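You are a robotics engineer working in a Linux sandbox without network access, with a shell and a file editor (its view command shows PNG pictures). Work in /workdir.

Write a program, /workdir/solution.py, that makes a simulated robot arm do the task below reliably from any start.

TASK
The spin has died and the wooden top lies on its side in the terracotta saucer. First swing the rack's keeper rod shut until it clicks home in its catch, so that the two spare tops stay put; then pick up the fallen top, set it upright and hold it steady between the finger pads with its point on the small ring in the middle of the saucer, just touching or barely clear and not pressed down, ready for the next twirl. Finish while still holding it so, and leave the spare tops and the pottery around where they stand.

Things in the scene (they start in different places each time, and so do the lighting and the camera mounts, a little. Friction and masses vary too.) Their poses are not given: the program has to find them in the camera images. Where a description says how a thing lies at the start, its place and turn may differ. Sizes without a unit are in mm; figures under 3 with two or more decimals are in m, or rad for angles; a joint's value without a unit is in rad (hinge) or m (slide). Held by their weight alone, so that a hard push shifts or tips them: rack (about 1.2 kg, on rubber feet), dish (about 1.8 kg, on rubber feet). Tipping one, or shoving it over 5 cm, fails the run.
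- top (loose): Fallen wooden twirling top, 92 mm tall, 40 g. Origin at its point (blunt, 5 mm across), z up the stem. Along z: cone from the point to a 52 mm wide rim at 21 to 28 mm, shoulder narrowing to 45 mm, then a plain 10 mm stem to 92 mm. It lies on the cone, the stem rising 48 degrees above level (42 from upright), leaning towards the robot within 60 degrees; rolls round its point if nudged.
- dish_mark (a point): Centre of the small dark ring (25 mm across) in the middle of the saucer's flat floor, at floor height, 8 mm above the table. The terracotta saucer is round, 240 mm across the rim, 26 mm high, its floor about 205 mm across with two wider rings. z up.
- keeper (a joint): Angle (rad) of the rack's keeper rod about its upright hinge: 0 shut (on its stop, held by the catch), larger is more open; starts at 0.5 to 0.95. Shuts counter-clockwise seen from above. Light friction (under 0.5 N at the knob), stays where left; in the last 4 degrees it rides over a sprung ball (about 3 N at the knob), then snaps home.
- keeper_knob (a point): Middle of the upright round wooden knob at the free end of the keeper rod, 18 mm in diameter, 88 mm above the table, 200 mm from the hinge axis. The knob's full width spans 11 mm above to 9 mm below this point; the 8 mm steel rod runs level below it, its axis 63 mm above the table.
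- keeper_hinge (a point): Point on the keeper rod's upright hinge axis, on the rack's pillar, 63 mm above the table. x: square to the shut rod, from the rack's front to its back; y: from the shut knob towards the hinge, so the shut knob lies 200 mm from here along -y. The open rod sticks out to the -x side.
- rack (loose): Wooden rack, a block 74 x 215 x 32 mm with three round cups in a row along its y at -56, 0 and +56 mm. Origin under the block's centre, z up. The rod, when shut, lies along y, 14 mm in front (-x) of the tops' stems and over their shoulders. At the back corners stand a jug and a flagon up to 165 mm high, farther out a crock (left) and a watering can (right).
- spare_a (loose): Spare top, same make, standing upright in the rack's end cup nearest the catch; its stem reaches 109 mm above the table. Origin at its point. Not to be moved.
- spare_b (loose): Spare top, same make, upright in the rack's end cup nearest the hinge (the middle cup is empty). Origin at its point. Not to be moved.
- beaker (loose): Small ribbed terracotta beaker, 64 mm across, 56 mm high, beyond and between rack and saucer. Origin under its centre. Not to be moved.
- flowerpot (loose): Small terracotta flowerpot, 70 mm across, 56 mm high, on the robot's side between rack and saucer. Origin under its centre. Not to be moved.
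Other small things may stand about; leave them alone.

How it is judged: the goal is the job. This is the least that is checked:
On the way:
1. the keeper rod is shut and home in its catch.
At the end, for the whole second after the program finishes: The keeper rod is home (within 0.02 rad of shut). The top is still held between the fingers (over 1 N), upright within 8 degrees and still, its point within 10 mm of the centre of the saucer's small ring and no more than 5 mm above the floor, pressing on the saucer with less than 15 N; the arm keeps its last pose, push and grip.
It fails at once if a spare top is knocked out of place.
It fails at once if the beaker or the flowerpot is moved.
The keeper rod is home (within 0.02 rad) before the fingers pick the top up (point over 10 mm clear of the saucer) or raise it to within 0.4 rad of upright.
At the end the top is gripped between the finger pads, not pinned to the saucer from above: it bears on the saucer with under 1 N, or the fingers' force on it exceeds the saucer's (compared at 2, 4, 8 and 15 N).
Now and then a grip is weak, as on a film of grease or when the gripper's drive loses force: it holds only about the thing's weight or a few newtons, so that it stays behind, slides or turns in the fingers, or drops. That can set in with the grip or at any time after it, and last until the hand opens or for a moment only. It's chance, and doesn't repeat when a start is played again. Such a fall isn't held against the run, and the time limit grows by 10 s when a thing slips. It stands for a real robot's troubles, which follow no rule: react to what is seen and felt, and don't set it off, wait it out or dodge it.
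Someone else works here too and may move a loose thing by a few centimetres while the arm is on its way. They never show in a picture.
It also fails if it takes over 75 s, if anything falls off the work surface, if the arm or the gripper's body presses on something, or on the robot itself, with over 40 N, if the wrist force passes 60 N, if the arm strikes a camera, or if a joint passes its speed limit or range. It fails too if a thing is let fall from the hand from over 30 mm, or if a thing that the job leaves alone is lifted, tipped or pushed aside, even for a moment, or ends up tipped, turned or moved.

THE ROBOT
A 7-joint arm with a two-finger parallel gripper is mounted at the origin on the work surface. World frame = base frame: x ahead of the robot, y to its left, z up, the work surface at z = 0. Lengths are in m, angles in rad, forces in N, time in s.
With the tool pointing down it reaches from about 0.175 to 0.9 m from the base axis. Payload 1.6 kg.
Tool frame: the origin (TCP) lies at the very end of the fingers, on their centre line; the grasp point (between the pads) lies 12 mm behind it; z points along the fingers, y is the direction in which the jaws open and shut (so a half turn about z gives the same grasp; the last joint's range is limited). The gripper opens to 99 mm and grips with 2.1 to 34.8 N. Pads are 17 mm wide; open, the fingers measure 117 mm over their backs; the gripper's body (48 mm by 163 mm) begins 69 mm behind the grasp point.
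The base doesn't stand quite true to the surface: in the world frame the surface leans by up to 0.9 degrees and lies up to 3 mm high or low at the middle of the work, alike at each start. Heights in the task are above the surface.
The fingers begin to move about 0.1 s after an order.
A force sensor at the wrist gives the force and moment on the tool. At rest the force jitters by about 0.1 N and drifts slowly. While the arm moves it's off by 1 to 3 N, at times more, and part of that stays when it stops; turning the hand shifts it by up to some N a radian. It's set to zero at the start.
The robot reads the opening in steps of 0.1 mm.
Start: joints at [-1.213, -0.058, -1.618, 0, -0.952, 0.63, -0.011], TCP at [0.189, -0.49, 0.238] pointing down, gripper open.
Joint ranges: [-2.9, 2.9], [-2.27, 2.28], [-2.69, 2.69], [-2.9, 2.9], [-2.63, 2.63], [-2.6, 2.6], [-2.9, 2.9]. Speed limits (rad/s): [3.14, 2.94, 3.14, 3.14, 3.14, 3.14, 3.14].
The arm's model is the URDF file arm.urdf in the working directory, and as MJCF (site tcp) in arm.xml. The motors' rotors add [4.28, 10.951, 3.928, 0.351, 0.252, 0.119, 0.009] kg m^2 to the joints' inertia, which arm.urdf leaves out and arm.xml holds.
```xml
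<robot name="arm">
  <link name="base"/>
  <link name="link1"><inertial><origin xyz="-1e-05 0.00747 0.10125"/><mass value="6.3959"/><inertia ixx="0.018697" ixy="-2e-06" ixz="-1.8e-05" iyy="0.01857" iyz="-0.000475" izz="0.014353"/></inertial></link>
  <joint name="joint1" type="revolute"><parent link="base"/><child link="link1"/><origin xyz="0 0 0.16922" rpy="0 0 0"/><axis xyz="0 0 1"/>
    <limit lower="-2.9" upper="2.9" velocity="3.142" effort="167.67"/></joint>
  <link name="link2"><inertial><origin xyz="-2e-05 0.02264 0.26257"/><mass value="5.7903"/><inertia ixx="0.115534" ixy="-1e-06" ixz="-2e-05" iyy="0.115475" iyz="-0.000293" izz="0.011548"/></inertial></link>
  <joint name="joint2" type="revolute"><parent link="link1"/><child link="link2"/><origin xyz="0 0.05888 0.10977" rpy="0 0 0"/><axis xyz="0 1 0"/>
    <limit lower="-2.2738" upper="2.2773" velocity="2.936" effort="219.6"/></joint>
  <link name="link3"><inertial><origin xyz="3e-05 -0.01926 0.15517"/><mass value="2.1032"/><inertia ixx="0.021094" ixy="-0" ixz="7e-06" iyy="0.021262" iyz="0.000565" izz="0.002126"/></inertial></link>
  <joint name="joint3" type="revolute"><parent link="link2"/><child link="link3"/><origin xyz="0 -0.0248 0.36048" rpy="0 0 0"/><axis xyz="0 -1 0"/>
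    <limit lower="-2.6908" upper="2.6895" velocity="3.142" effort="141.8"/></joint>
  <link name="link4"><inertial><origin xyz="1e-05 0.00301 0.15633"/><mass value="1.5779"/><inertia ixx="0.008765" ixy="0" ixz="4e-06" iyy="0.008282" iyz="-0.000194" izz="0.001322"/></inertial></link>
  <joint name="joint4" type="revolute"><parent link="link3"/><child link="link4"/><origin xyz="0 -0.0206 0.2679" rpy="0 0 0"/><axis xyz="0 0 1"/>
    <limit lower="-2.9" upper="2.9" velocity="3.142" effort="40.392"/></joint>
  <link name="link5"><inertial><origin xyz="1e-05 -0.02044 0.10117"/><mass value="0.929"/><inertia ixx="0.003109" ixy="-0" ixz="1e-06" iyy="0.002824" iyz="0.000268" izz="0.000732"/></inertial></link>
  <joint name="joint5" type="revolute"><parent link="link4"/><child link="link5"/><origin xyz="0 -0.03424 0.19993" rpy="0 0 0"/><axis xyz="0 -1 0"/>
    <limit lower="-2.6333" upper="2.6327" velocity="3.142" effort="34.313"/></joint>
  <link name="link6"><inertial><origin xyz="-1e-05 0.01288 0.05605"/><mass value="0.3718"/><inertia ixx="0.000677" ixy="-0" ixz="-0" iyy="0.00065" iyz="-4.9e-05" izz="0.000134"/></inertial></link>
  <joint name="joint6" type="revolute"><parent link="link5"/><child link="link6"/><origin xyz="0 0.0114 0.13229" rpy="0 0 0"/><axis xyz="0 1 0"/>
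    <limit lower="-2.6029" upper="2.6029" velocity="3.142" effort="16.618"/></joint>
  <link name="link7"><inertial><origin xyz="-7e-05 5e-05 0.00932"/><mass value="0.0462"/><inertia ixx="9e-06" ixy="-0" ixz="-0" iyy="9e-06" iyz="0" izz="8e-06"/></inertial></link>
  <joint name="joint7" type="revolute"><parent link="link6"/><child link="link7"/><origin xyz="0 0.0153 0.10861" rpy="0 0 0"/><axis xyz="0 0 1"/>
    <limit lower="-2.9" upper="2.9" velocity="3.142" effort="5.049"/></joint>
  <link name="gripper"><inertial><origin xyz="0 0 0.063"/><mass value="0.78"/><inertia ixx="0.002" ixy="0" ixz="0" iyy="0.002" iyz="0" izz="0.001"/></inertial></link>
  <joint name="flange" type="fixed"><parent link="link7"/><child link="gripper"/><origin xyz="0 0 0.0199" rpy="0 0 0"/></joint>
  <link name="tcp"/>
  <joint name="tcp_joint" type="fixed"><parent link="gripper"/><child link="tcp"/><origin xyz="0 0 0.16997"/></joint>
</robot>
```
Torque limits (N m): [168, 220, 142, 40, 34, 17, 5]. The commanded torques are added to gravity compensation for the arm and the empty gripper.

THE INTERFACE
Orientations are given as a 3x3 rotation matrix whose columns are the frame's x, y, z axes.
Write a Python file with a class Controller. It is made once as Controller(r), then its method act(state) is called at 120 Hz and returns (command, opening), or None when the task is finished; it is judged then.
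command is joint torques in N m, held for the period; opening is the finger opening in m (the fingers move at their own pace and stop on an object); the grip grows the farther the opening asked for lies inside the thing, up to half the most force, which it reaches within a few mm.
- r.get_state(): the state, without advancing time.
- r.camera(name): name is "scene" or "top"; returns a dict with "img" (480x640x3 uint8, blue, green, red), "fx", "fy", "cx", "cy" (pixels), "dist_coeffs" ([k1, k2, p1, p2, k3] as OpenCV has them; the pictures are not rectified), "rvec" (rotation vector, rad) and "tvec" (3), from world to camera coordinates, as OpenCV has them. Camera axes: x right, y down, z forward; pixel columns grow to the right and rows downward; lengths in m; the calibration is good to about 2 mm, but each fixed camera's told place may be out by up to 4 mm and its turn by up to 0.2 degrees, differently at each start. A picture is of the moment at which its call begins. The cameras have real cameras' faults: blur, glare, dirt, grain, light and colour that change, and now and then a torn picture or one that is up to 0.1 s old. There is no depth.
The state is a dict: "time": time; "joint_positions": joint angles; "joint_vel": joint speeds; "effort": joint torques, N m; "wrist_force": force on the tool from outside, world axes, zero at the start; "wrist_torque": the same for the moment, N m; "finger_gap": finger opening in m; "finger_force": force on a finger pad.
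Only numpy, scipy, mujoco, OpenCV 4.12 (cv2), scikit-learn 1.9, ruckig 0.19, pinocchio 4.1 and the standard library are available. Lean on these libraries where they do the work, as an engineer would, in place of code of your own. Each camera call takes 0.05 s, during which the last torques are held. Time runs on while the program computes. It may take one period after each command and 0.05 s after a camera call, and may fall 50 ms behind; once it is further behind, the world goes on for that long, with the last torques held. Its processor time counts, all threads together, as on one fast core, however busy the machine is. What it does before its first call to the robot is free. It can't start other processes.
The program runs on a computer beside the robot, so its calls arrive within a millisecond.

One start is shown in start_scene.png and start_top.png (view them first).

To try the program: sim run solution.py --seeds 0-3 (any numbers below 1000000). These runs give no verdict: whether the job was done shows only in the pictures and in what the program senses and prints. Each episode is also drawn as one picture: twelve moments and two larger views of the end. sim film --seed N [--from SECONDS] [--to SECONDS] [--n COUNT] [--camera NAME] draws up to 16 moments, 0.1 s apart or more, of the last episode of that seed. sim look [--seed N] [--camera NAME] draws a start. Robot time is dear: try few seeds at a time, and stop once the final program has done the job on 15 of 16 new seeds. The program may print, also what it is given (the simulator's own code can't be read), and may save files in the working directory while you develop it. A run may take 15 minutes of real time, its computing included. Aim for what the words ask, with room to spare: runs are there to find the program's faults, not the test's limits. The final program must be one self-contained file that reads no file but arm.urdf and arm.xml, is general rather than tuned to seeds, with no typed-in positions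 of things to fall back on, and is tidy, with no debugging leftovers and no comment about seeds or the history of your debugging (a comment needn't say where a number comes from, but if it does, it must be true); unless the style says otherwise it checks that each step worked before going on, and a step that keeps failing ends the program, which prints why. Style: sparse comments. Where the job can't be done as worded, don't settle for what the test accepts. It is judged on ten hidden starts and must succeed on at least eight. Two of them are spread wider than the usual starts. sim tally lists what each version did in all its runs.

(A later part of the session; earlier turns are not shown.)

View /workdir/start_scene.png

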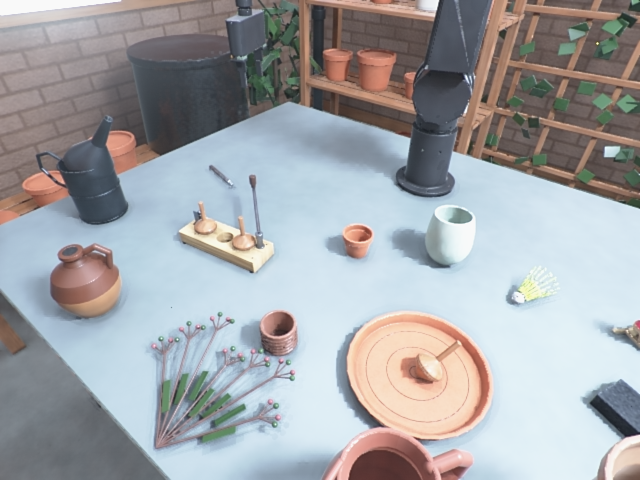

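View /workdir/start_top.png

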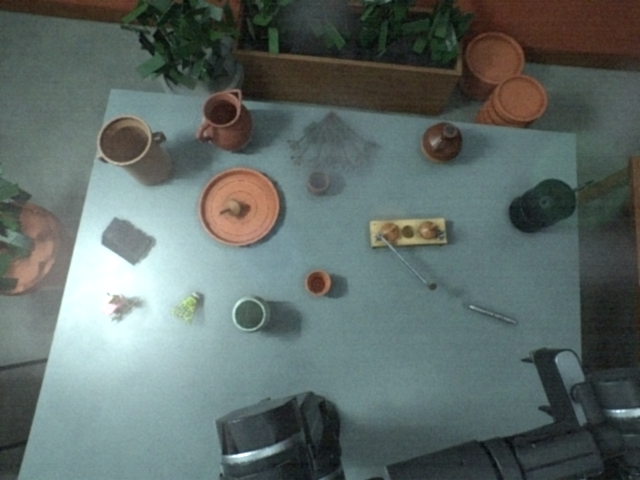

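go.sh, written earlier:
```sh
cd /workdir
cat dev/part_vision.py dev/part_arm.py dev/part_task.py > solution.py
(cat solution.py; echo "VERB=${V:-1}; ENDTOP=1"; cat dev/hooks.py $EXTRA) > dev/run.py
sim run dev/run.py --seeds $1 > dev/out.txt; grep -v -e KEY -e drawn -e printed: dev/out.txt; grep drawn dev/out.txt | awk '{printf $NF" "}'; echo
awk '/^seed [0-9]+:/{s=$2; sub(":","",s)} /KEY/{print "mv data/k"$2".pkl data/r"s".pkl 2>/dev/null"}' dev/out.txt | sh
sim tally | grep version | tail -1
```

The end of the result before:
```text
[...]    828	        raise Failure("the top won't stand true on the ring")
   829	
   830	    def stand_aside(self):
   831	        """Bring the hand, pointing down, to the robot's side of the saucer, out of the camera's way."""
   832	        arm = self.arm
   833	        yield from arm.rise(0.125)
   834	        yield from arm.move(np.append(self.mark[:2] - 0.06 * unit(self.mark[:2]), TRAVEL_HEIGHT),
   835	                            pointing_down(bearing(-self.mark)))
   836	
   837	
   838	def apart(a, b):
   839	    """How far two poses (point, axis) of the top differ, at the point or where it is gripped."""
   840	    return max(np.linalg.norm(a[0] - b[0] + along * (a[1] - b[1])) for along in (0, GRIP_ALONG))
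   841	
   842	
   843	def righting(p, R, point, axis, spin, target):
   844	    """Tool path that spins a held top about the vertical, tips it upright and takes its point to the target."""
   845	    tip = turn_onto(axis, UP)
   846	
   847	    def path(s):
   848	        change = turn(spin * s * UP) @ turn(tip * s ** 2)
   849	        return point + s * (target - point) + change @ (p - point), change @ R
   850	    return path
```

```bash
cd /workdir && time sim run solution.py --seeds 100-107 2>&1 | tail -60; sim tally | tail -12
```

```text
seed 100: ran (36.86 s, 1.02 s of it while the program computed)
  peaks (forces smoothed over 0.04 s; joint_speed as a share of its limit): {'wrist_N': 3.8, 'joint_speed': 0.58}
  printed:
    Done: the top leans 0.7 degrees, its point 2.7 mm from the ring's centre.
seed 101: ran (28.37 s, 1.14 s of it while the program computed)
  peaks (forces smoothed over 0.04 s; joint_speed as a share of its limit): {'wrist_N': 2.92, 'joint_speed': 0.44}
  printed:
    Done: the top leans 0.6 degrees, its point 0.8 mm from the ring's centre.
seed 102: ran (30.55 s, 0.84 s of it while the program computed)
  peaks (forces smoothed over 0.04 s; joint_speed as a share of its limit): {'wrist_N': 3.2, 'joint_speed': 0.59}
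  printed:
    Done: the top leans 0.8 degrees, its point 1.0 mm from the ring's centre.
seed 103: ran (28.59 s, 1.08 s of it while the program computed)
  peaks (forces smoothed over 0.04 s; joint_speed as a share of its limit): {'wrist_N': 3.35, 'joint_speed': 0.47}
  printed:
    Done: the top leans 1.0 degrees, its point 1.9 mm from the ring's centre.
seed 104: ran (34.12 s, 1.02 s of it while the program computed)
  peaks (forces smoothed over 0.04 s; joint_speed as a share of its limit): {'wrist_N': 3.3, 'joint_speed': 0.58}
  printed:
    Done: the top leans 1.1 degrees, its point 0.4 mm from the ring's centre.
seed 105: ran (50.35 s, 1.76 s of it while the program computed)
  peaks (forces smoothed over 0.04 s; joint_speed as a share of its limit): {'wrist_N': 2.98, 'joint_speed': 0.59}
  printed:
    28.3 s: the top has slipped in the fingers; trying again.
    Done: the top leans 1.5 degrees, its point 0.9 mm from the ring's centre.
seed 106: ran (28.64 s, 1.13 s of it while the program computed)
  peaks (forces smoothed over 0.04 s; joint_speed as a share of its limit): {'wrist_N': 3.12, 'joint_speed': 0.58}
  printed:
    Done: the top leans 0.2 degrees, its point 2.1 mm from the ring's centre.
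seed 107: ran (40.29 s, 1.52 s of it while the program computed)
  peaks (forces smoothed over 0.04 s; joint_speed as a share of its limit): {'wrist_N': 4.02, 'joint_speed': 0.46}
  printed:
    20.3 s: the stem is not firmly between the pads; trying again.
    Done: the top leans 1.6 degrees, its point 2.1 mm from the ring's centre.
seed 100 drawn, picture: /workdir/pics/film_58_100.png
seed 101 drawn, picture: /workdir/pics/film_58_101.png
seed 102 drawn, picture: /workdir/pics/film_58_102.png
seed 103 drawn, picture: /workdir/pics/film_58_103.png
seed 104 drawn, picture: /workdir/pics/film_58_104.png
seed 105 drawn, picture: /workdir/pics/film_58_105.png
seed 106 drawn, picture: /workdir/pics/film_58_106.png
seed 107 drawn, picture: /workdir/pics/film_58_107.png
8 run
version 1, dev/probe.py: 4 runs, on seeds 0-3; peak wrist force 0 N, highest fall 0 mm, largest shift of a thing to be left alone 0 mm
version 2, dev/probe.py: 16 runs, on seeds 4-19; peak wrist force 0 N, highest fall 0 mm, largest shift of a thing to be left alone 0 mm
version 3, dev/probe2.py: 1 runs, on seeds 3; peak wrist force 0 N, highest fall 0 mm, largest shift of a thing to be left alone 0 mm
version 4, dev/run.py: 1 runs, on seeds 8; peak wrist force 4 N, highest fall 0 mm, largest shift of a thing to be left alone 0 mm
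version 5, dev/run.py: 2 runs, on seeds 1-2; peak wrist force 4 N, highest fall 1 mm, largest shift of a thing to be left alone 0 mm
version 6, dev/run.py: 4 runs, on seeds 0,4-5,16; peak wrist force 3 N, highest fall 2 mm, largest shift of a thing to be left alone 0 mm
version 7, dev/run.py: 4 runs, on seeds 4,11,16,18; peak wrist force 11 N, highest fall 0 mm, largest shift of a thing to be left alone 0 mm
version 8, dev/run.py: 8 runs, on seeds 20-27; peak wrist force 4 N, highest fall 0 mm, largest shift of a thing to be left alone 0 mm
version 9, dev/run.py: 8 runs, on seeds 21,27-33; peak wrist force 4 N, highest fall 0 mm, largest shift of a thing to be left alone 0 mm
version 10, dev/run.py: 2 runs, on seeds 30,33; peak wrist force 4 N, highest fall 9 mm, largest shift of a thing to be left alone 0 mm
version 11, solution.py as it stands: 8 runs, on seeds 100-107; peak wrist force 4 N, highest fall 0 mm, largest shift of a thing to be left alone 0 mm

real	3m41.178s
user	0m0.029s
sys	0m0.004s
```

View /workdir/pics/film_58_105.png

View /workdir/pics/film_58_100.png

View /workdir/pics/film_58_107.png

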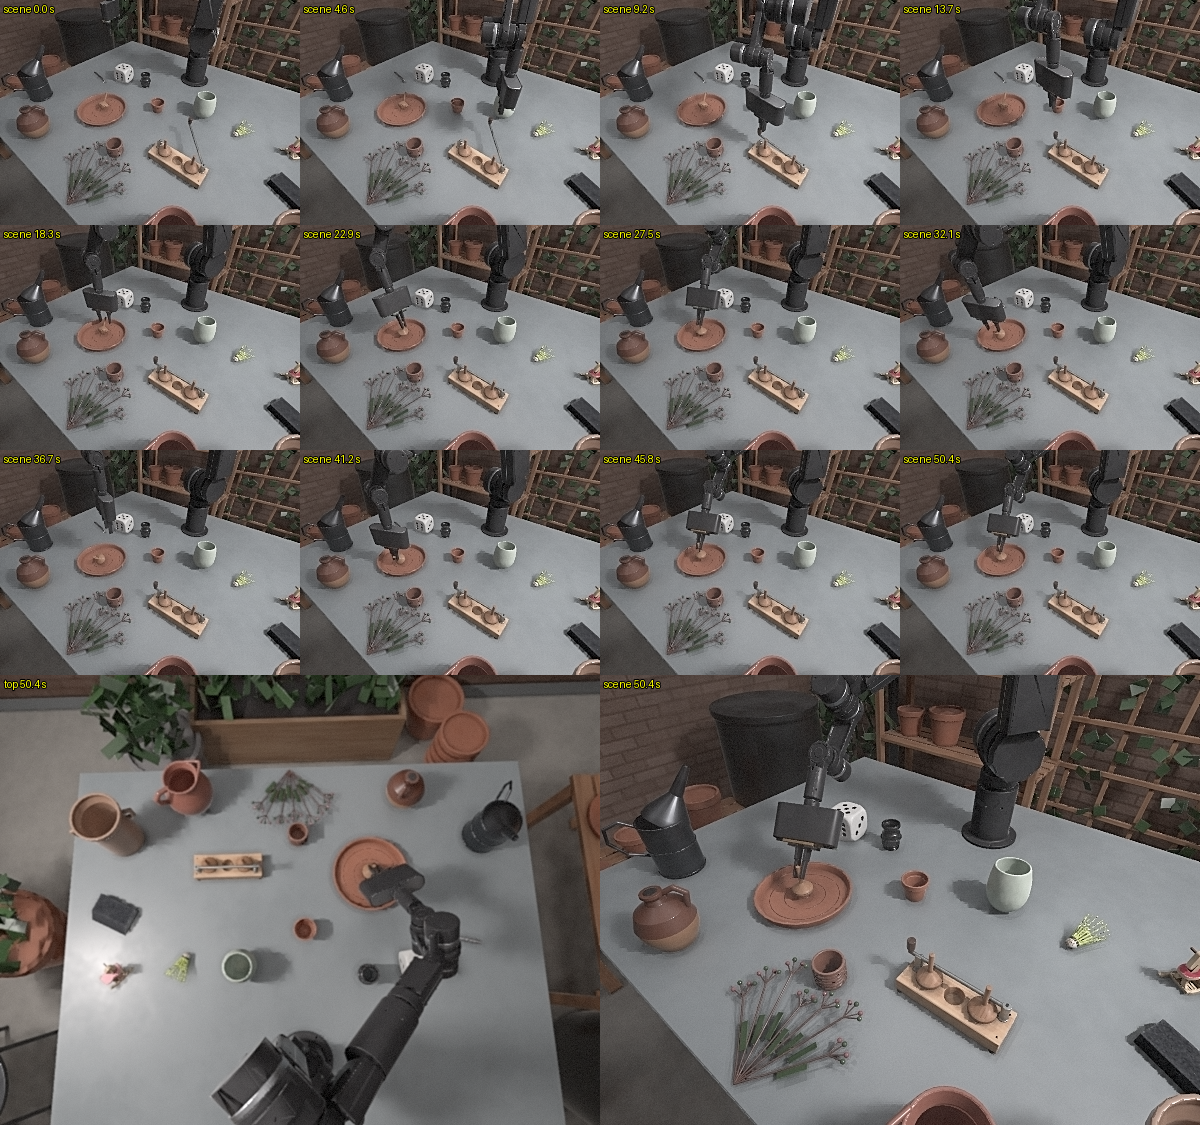

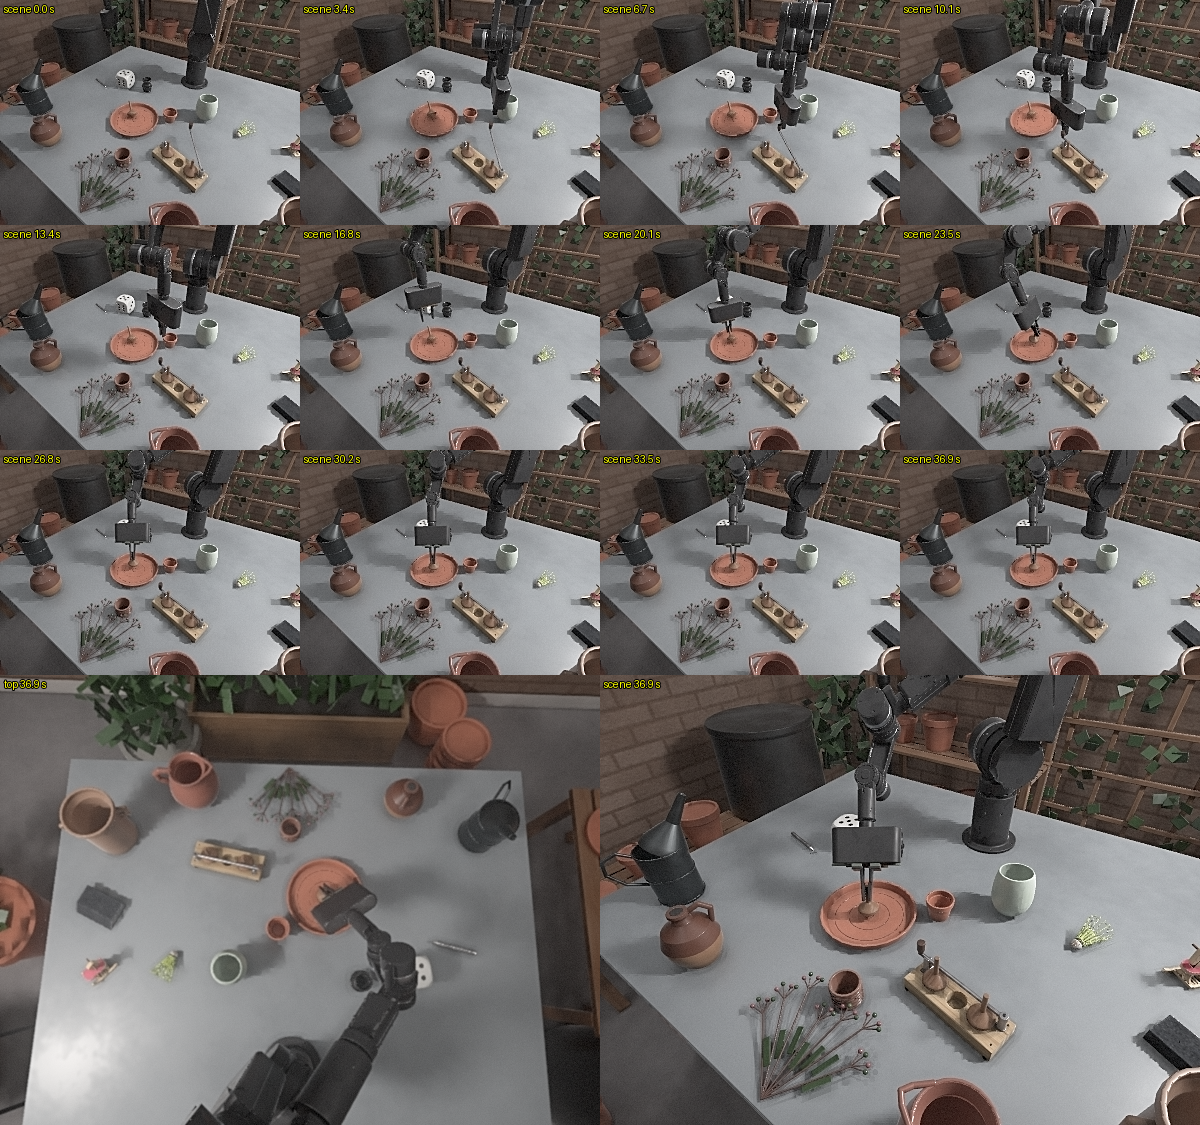

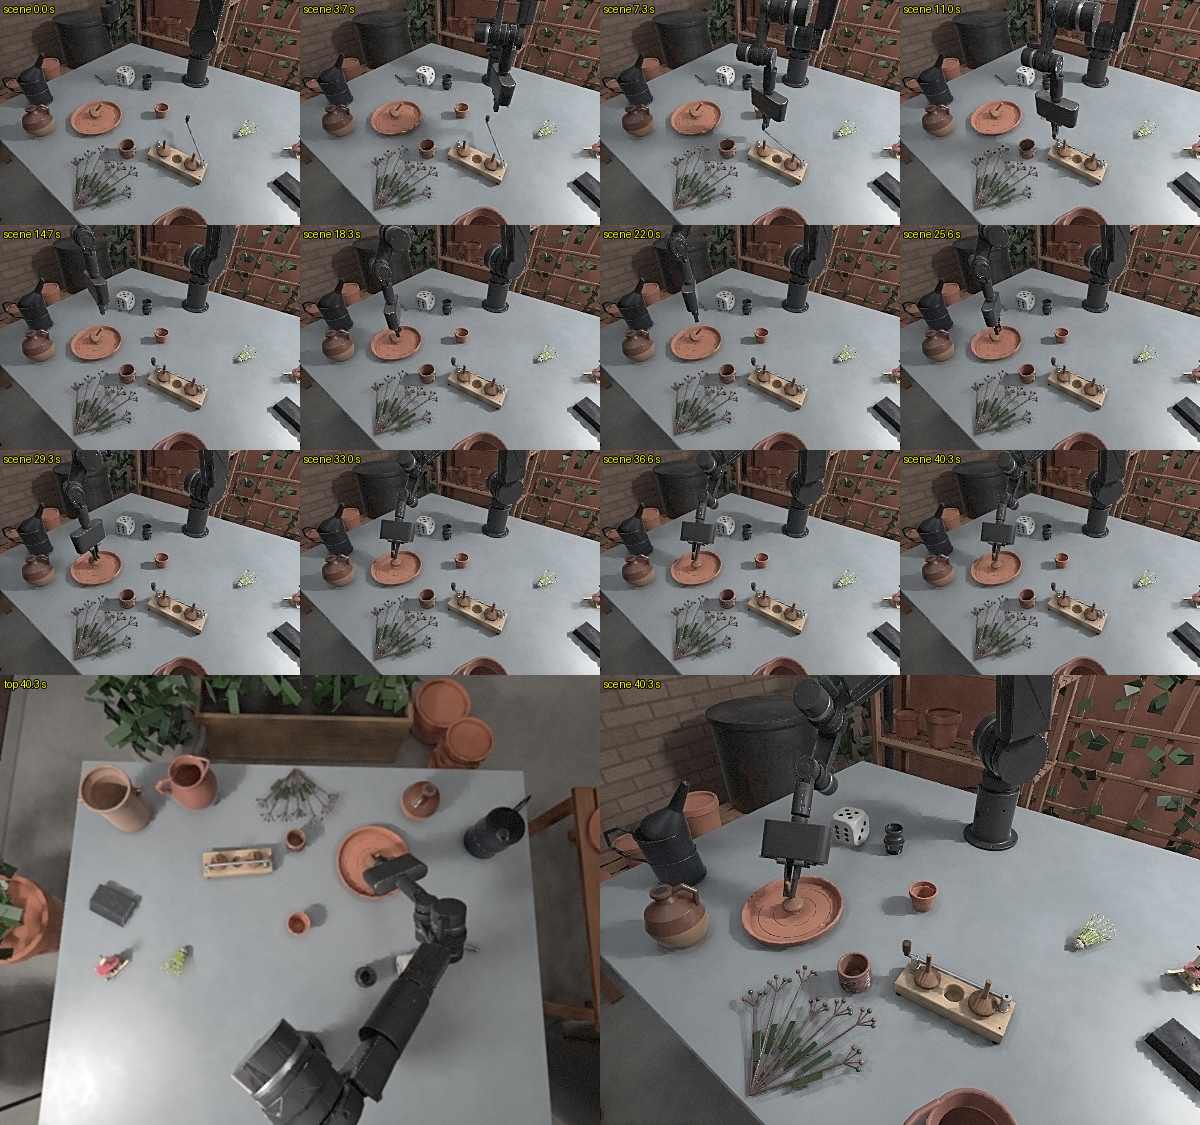

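```bash
cd /workdir && sim run solution.py --seeds 108-115 2>&1 | tail -60; sim tally | tail -1
```

```text
seed 108: ran (34.32 s, 0.92 s of it while the program computed)
  peaks (forces smoothed over 0.04 s; joint_speed as a share of its limit): {'wrist_N': 3.64, 'joint_speed': 0.58}
  printed:
    Done: the top leans 0.7 degrees, its point 1.5 mm from the ring's centre.
seed 109: ran (28.97 s, 1.09 s of it while the program computed)
  peaks (forces smoothed over 0.04 s; joint_speed as a share of its limit): {'wrist_N': 3.47, 'joint_speed': 0.41}
  printed:
    Done: the top leans 0.6 degrees, its point 0.3 mm from the ring's centre.
seed 110: stopped at 75.00 s: out of time (75.0 s, 3.58 s of it while the program computed)
  peaks (forces smoothed over 0.04 s; joint_speed as a share of its limit): {'wrist_N': 3.68, 'joint_speed': 0.58}
  printed:
    33.8 s: the top won't stand true on the ring; trying again.
    61.8 s: the top won't stand true on the ring; trying again.
    70.3 s: the top has moved; trying again.
seed 111: ran (33.05 s, 0.91 s of it while the program computed)
  peaks (forces smoothed over 0.04 s; joint_speed as a share of its limit): {'wrist_N': 3.52, 'joint_speed': 0.58}
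  printed:
    Done: the top leans 0.6 degrees, its point 1.3 mm from the ring's centre.
seed 112: ran (47.11 s, 1.44 s of it while the program computed)
  peaks (forces smoothed over 0.04 s; joint_speed as a share of its limit): {'wrist_N': 3.16, 'joint_speed': 0.58}
  printed:
    25.4 s: the top has slipped in the fingers; trying again.
    Done: the top leans 0.2 degrees, its point 0.5 mm from the ring's centre.
seed 113: ran (29.22 s, 0.89 s of it while the program computed)
  peaks (forces smoothed over 0.04 s; joint_speed as a share of its limit): {'wrist_N': 3.25, 'joint_speed': 0.48}
  printed:
    Done: the top leans 1.1 degrees, its point 2.0 mm from the ring's centre.
seed 114: ran (31.48 s, 1.1 s of it while the program computed)
  peaks (forces smoothed over 0.04 s; joint_speed as a share of its limit): {'wrist_N': 3.26, 'joint_speed': 0.45}
  printed:
    Done: the top leans 2.1 degrees, its point 1.9 mm from the ring's centre.
seed 115: ran (29.12 s, 1.16 s of it while the program computed)
  peaks (forces smoothed over 0.04 s; joint_speed as a share of its limit): {'wrist_N': 3.33, 'joint_speed': 0.45}
  printed:
    Done: the top leans 0.1 degrees, its point 3.8 mm from the ring's centre.
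seed 108 drawn, picture: /workdir/pics/film_66_108.png
seed 109 drawn, picture: /workdir/pics/film_66_109.png
seed 110 drawn, picture: /workdir/pics/film_66_110.png
seed 111 drawn, picture: /workdir/pics/film_66_111.png
seed 112 drawn, picture: /workdir/pics/film_66_112.png
seed 113 drawn, picture: /workdir/pics/film_66_113.png
seed 114 drawn, picture: /workdir/pics/film_66_114.png
seed 115 drawn, picture: /workdir/pics/film_66_115.png
8 run
version 11, solution.py as it stands: 16 runs, on seeds 100-115; peak wrist force 4 N, highest fall 0 mm, largest shift of a thing to be left alone 0 mm
```

View /workdir/pics/film_66_110.png

```bash
cd /workdir && cat > dev/ends.py <<'E'
import cv2, glob, numpy as np, sys
for name, seeds in (("a", range(100,108)), ("b", range(108,116))):
    tiles=[]
    for s in seeds:
        im=cv2.imread(glob.glob(f"pics/film_*_{s}.png")[0])
        sc=im[675:,600:]; 
        c=cv2.resize(sc[150:390,110:450],None,fx=1.45,fy=1.45,interpolation=cv2.INTER_CUBIC)
        cv2.putText(c,str(s),(5,20),0,0.7,(0,255,255),2); tiles.append(c)
    tiles.append(np.zeros_like(c))
    cv2.imwrite(f"pics/ends_{name}.png",np.vstack([np.hstack(tiles[i:i+3]) for i in (0,3,6)]))
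E
python3 dev/ends.py; sim film --seed 110 --from 24 --to 34 --n 4 --camera scene
```

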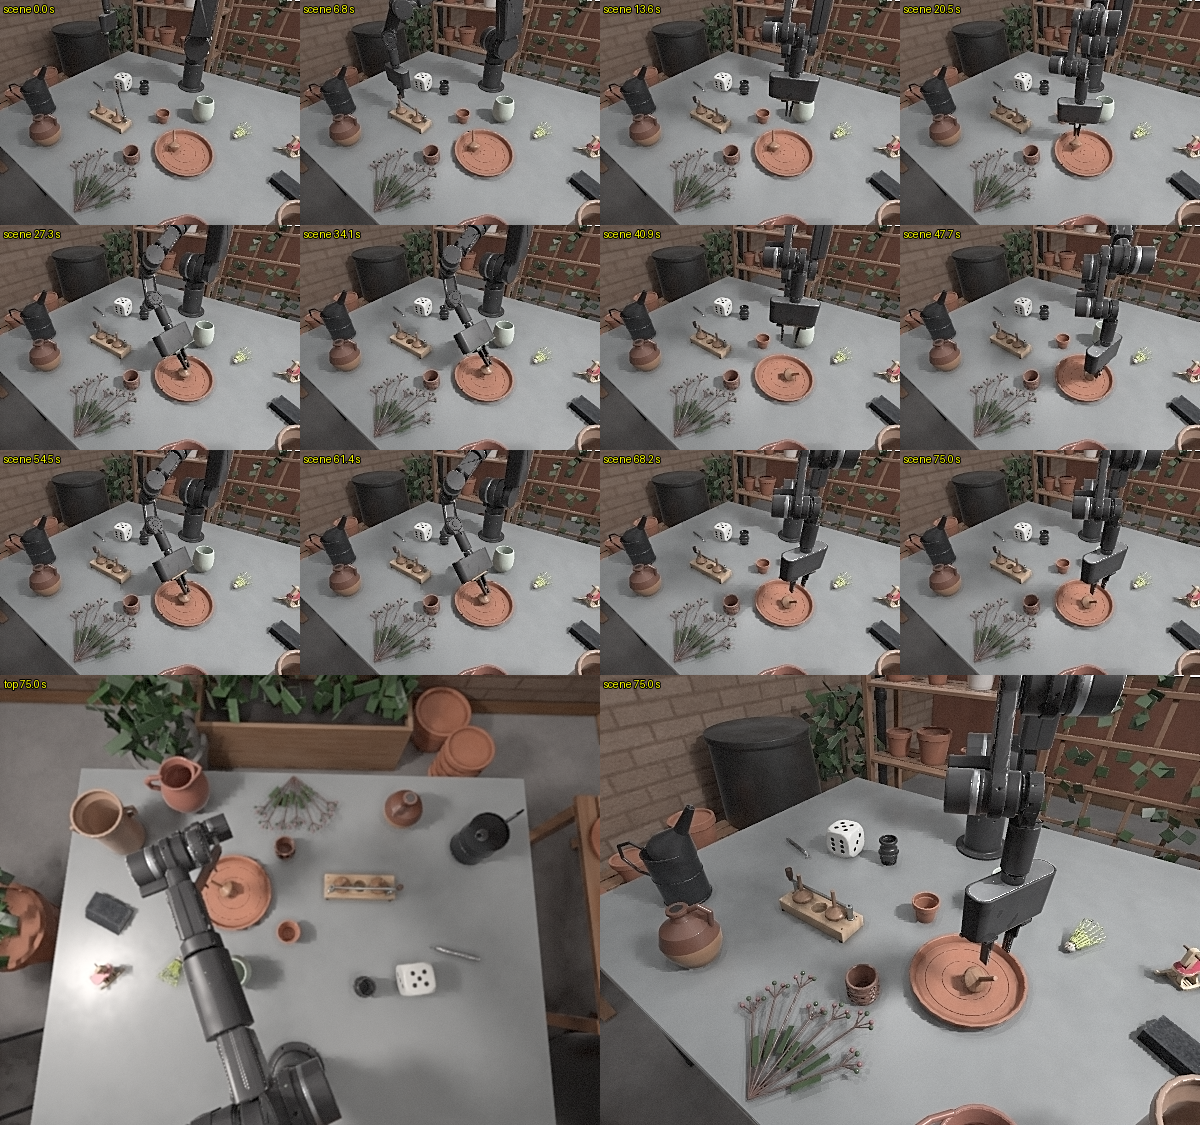

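```text
picture: /workdir/pics/part_1_110.png
```

View /workdir/pics/part_1_110.png

View /workdir/pics/ends_a.png

View /workdir/pics/ends_b.png

```bash
cd /workdir && cat dev/go.sh dev/hooks.py dev/t6.py; ls data dev
```

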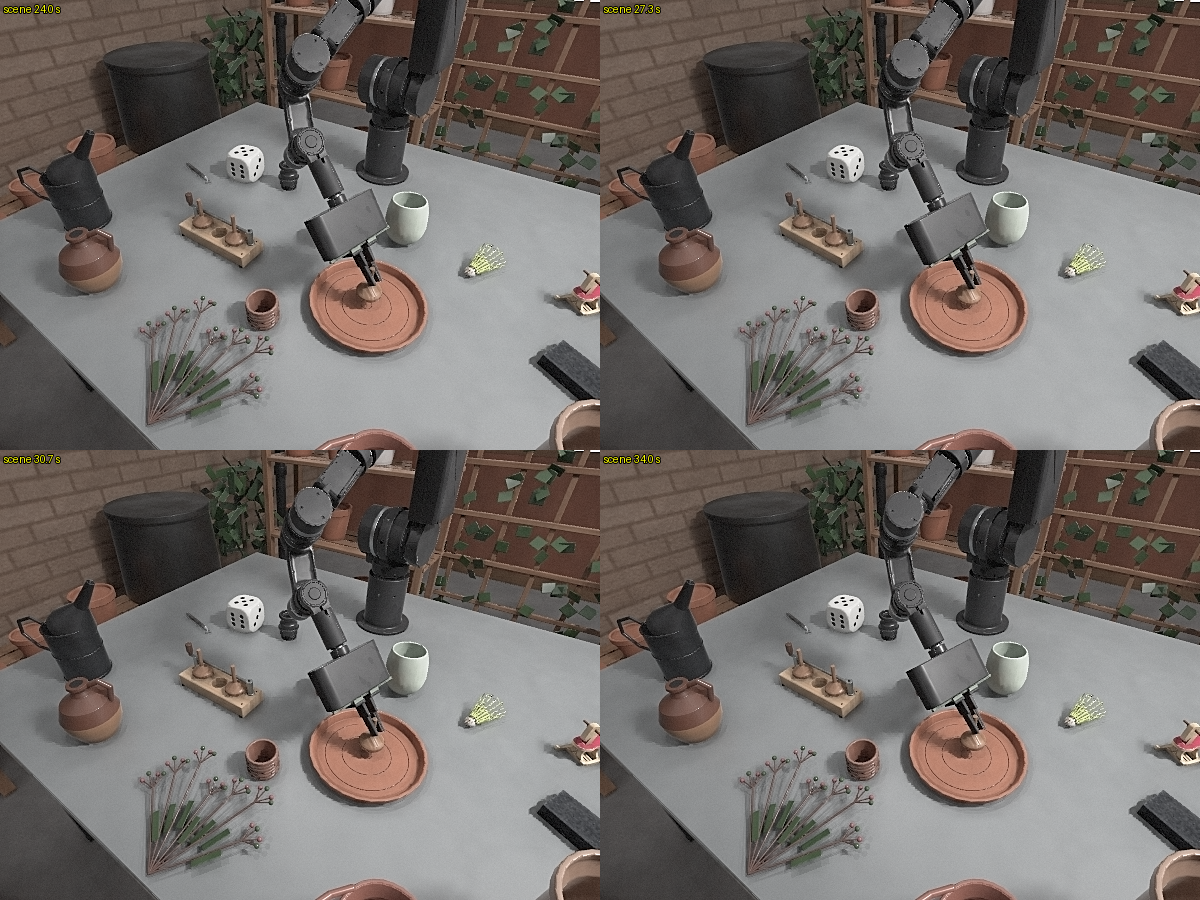

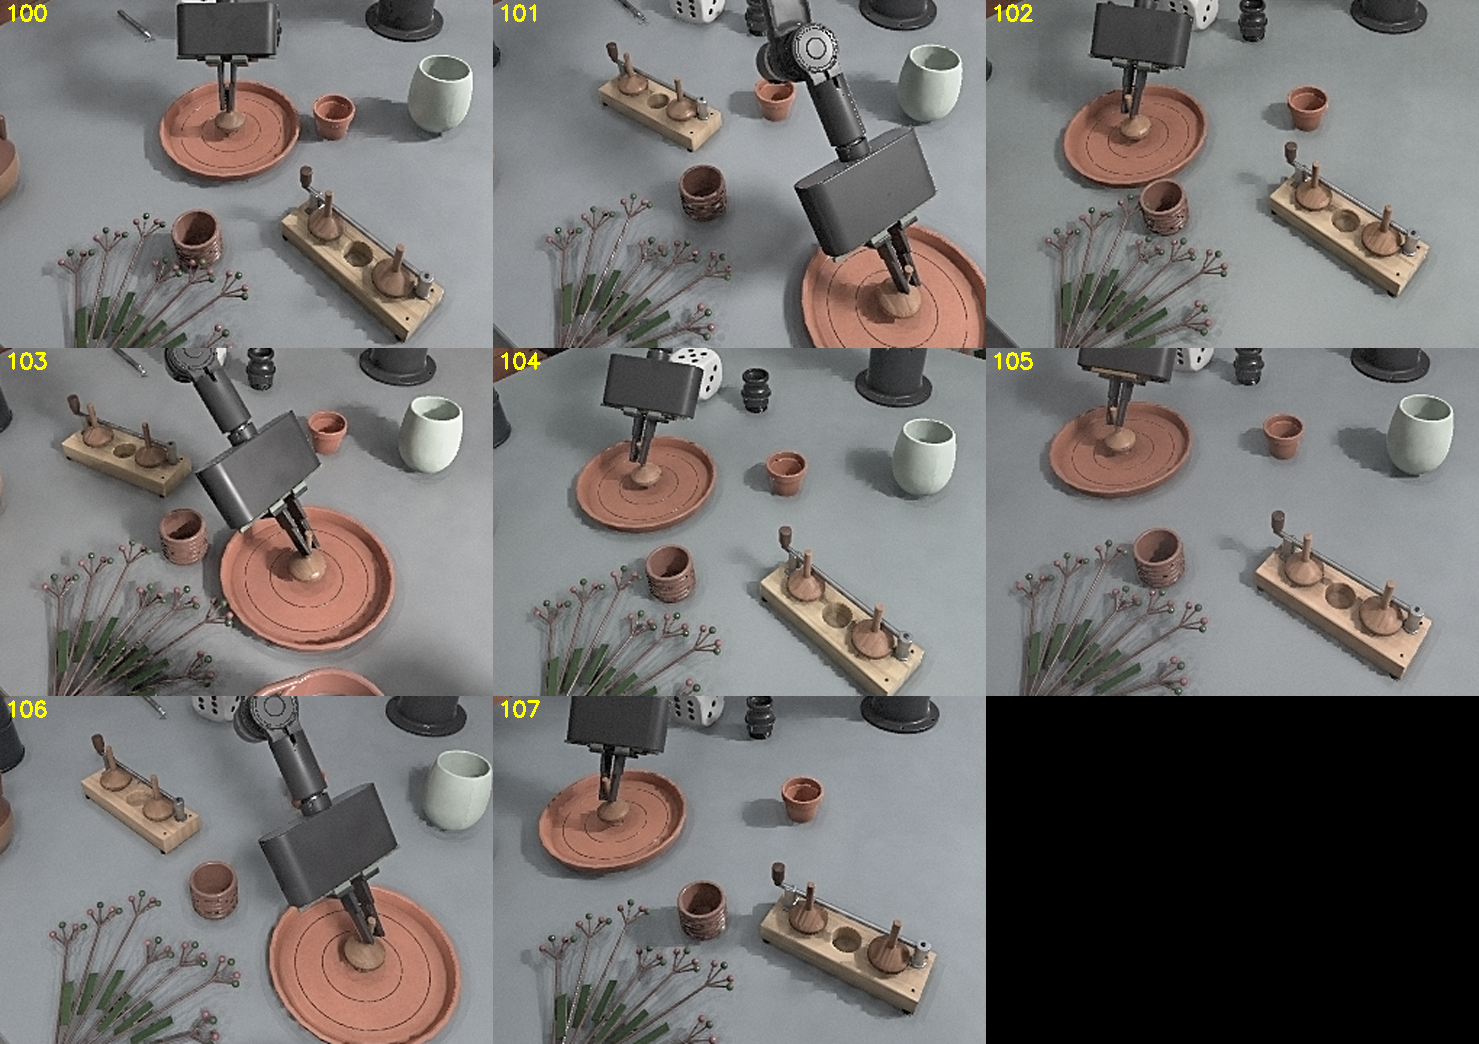

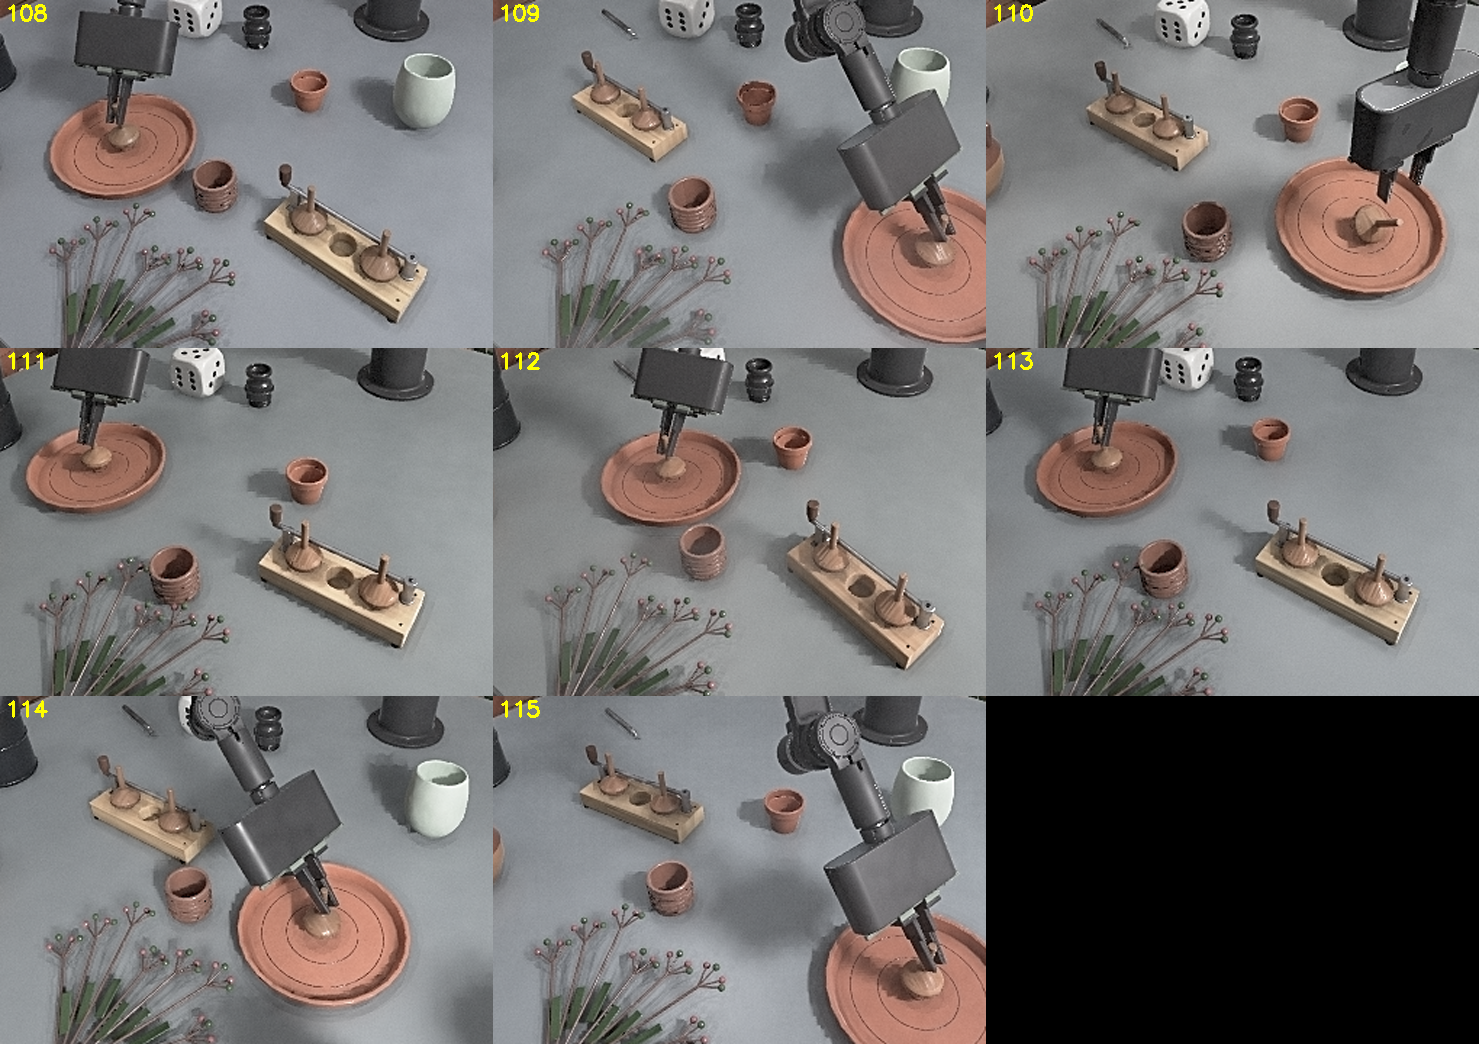

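```text
cd /workdir
cat dev/part_vision.py dev/part_arm.py dev/part_task.py > solution.py
(cat solution.py; echo "VERB=${V:-1}; ENDTOP=1"; cat dev/hooks.py $EXTRA) > dev/run.py
sim run dev/run.py --seeds $1 > dev/out.txt; grep -v -e KEY -e drawn -e printed: dev/out.txt; grep drawn dev/out.txt | awk '{printf $NF" "}'; echo
awk '/^seed [0-9]+:/{s=$2; sub(":","",s)} /KEY/{print "mv data/k"$2".pkl data/r"s".pkl 2>/dev/null"}' dev/out.txt | sh
sim tally | grep version | tail -1

import pickle as _pk, time as _tm
np.set_printoptions(precision=4,suppress=True,linewidth=200)
_EV=[]; _T=[0]; _SH=[]
def _wrap(name,say=True):
    f=globals()[name]
    def g(*a,**k):
        r=f(*a,**k); _EV.append((name,_T[0],len(_SH)-1,a[1:],r))
        if say: print('   %.1f'%_T[0],name,r)
        return r
    globals()[name]=g
_wrap('find_keeper',VERB)
def _wm(name):
    f=getattr(TopFinder,name)
    def g(s,*a):
        r=f(s,*a); q=float(s.quality(*r)); _EV.append((name,_T[0],len(_SH)-1,(s.mark,*a),(*r,q)))
        if VERB: print('   %.1f'%_T[0],name,*r,round(q,2))
        return r
    setattr(TopFinder,name,g)
_wm('fallen'); _wm('held')
for _n in ('find_rack','find_mark'): _wrap(_n,False)
_Base=Controller
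class Controller(_Base):
    def __init__(s,r):
        super().__init__(r); s.log=[]; s.key=None
    def look(s,camera='scene',count=4):
        v=yield from super().look(camera,count)
        if s.key is None: s.key='%08d'%int(abs(v.tvec[0])*1e8)
        _SH.append((camera,_T[0],v.img.astype('u1'),v.K,v.dist,v.rvec,v.tvec,s.arm.pose(),s.arm.state['finger_gap']))
        return v
    def run(s):
        yield from super().run()
        s.tend=_T[0]
        if 0: yield from s.look('top')
    def act(s,st):
        _T[0]=st['time']
        try: c=super().act(st)
        except Exception:
            import traceback; print(traceback.format_exc()); c=None
        if c is None or (st['time']>73 and not hasattr(s,'saved')):
            s.saved=1
            _pk.dump((np.array(s.log,'f'),_SH[:55],_EV,s.mark_offset,s.rack_offset),open('/workdir/data/k%s.pkl'%s.key,'wb')); print('KEY',s.key)
        if c is None: return None
        s.log.append(np.r_[st['time'],st['joint_positions'],st['joint_vel'],s.arm.q,c[0],st['wrist_force'],s.arm.pose()[0],s.arm.p,st['finger_gap'],st['finger_force']])
        return c
from show import *
np.set_printoptions(precision=1,suppress=True,linewidth=200)
out=[]
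for sd in sys.argv[1:]:
    try: log,SH,EV,mo,ro=pickle.load(open(f'../data/r{sd}.pkl','rb'))
    except Exception: continue
    K_=[round(float(e[4]),3) for e in EV if e[0]=='find_keeper']; R_=[e[4] for e in EV if e[0]=='find_rack' and e[4] is not None]; M_=[e[4] for e in EV if e[0]=='find_mark' and e[4] is not None]
    F=[e[4] for e in EV if e[0]=='fallen']
    print(sd,'keeper',K_,'rack',R_[0]*1e3,'shift',(R_[-1]-R_[0])*1e3,'mark',M_[0][:2]*1e3,'shift',(M_[-1]-M_[0])[:2]*1e3,'top shift',(F[min(3,len(F)-1)][0]-F[0][0])[:2]*1e3,'q',[round(f[2],2) for f in F][:8])
    for n,t,k,a,r in EV:
        if n!='held' or k>=len(SH): continue
        v=mk(SH[k]); s=np.cross(a[3],UP)
        print('    %.1f'%t,'tilt',np.degrees(r[1]@s).round(1),'shift',(r[0]-a[1])*1e3,'q',round(r[2],2),'miss',((a[0]-v.unproject(v.project(r[0])[0],.0088))*1e3)[:2],'z',(r[0][2]*1e3).round(1))
        out+=[lab(overlay(v,top_parts(*r[:2])+[lathe(((0,RINGS[0]),),a[0],sides=40)],a[0]+.04*UP,32,4),f'{sd} {t:.1f}')]
cv2.imwrite('../pics/v.png',grid(out,7))
data:
exp.pkl
long3.pkl
r0.pkl
r1.pkl
r11.pkl
r16.pkl
r18.pkl
r2.pkl
r20.pkl
r21.pkl
r22.pkl
r23.pkl
r24.pkl
r25.pkl
r26.pkl
r27.pkl
r28.pkl
r29.pkl
r30.pkl
r31.pkl
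r32.pkl
r33.pkl
r4.pkl
r5.pkl
s0.pkl
s1.pkl
s10.pkl
s11.pkl
s12.pkl
s13.pkl
s14.pkl
s15.pkl
s16.pkl
s17.pkl
s18.pkl
s19.pkl
s2.pkl
s3.pkl
s4.pkl
s5.pkl
s6.pkl
s7.pkl
s8.pkl
s9.pkl
sh27.pkl

dev:
common.py
crop.py
ends.py
fault.py
feat.py
go.sh
hooks.py
mont.py
old_vision.py
out.txt
p1.py
part_arm.py
part_task.py
part_vision.py
probe.py
probe2.py
rec.py
res.pkl
run.py
show.py
t1.py
t10.py
t11.py
t12.py
t13.py
t14.py
t15.py
t16.py
t17.py
t2.py
t3.py
t4.py
t5.py
t6.py
t7.py
t8.py
t9.py
task0.py
v.py
vis.py
```

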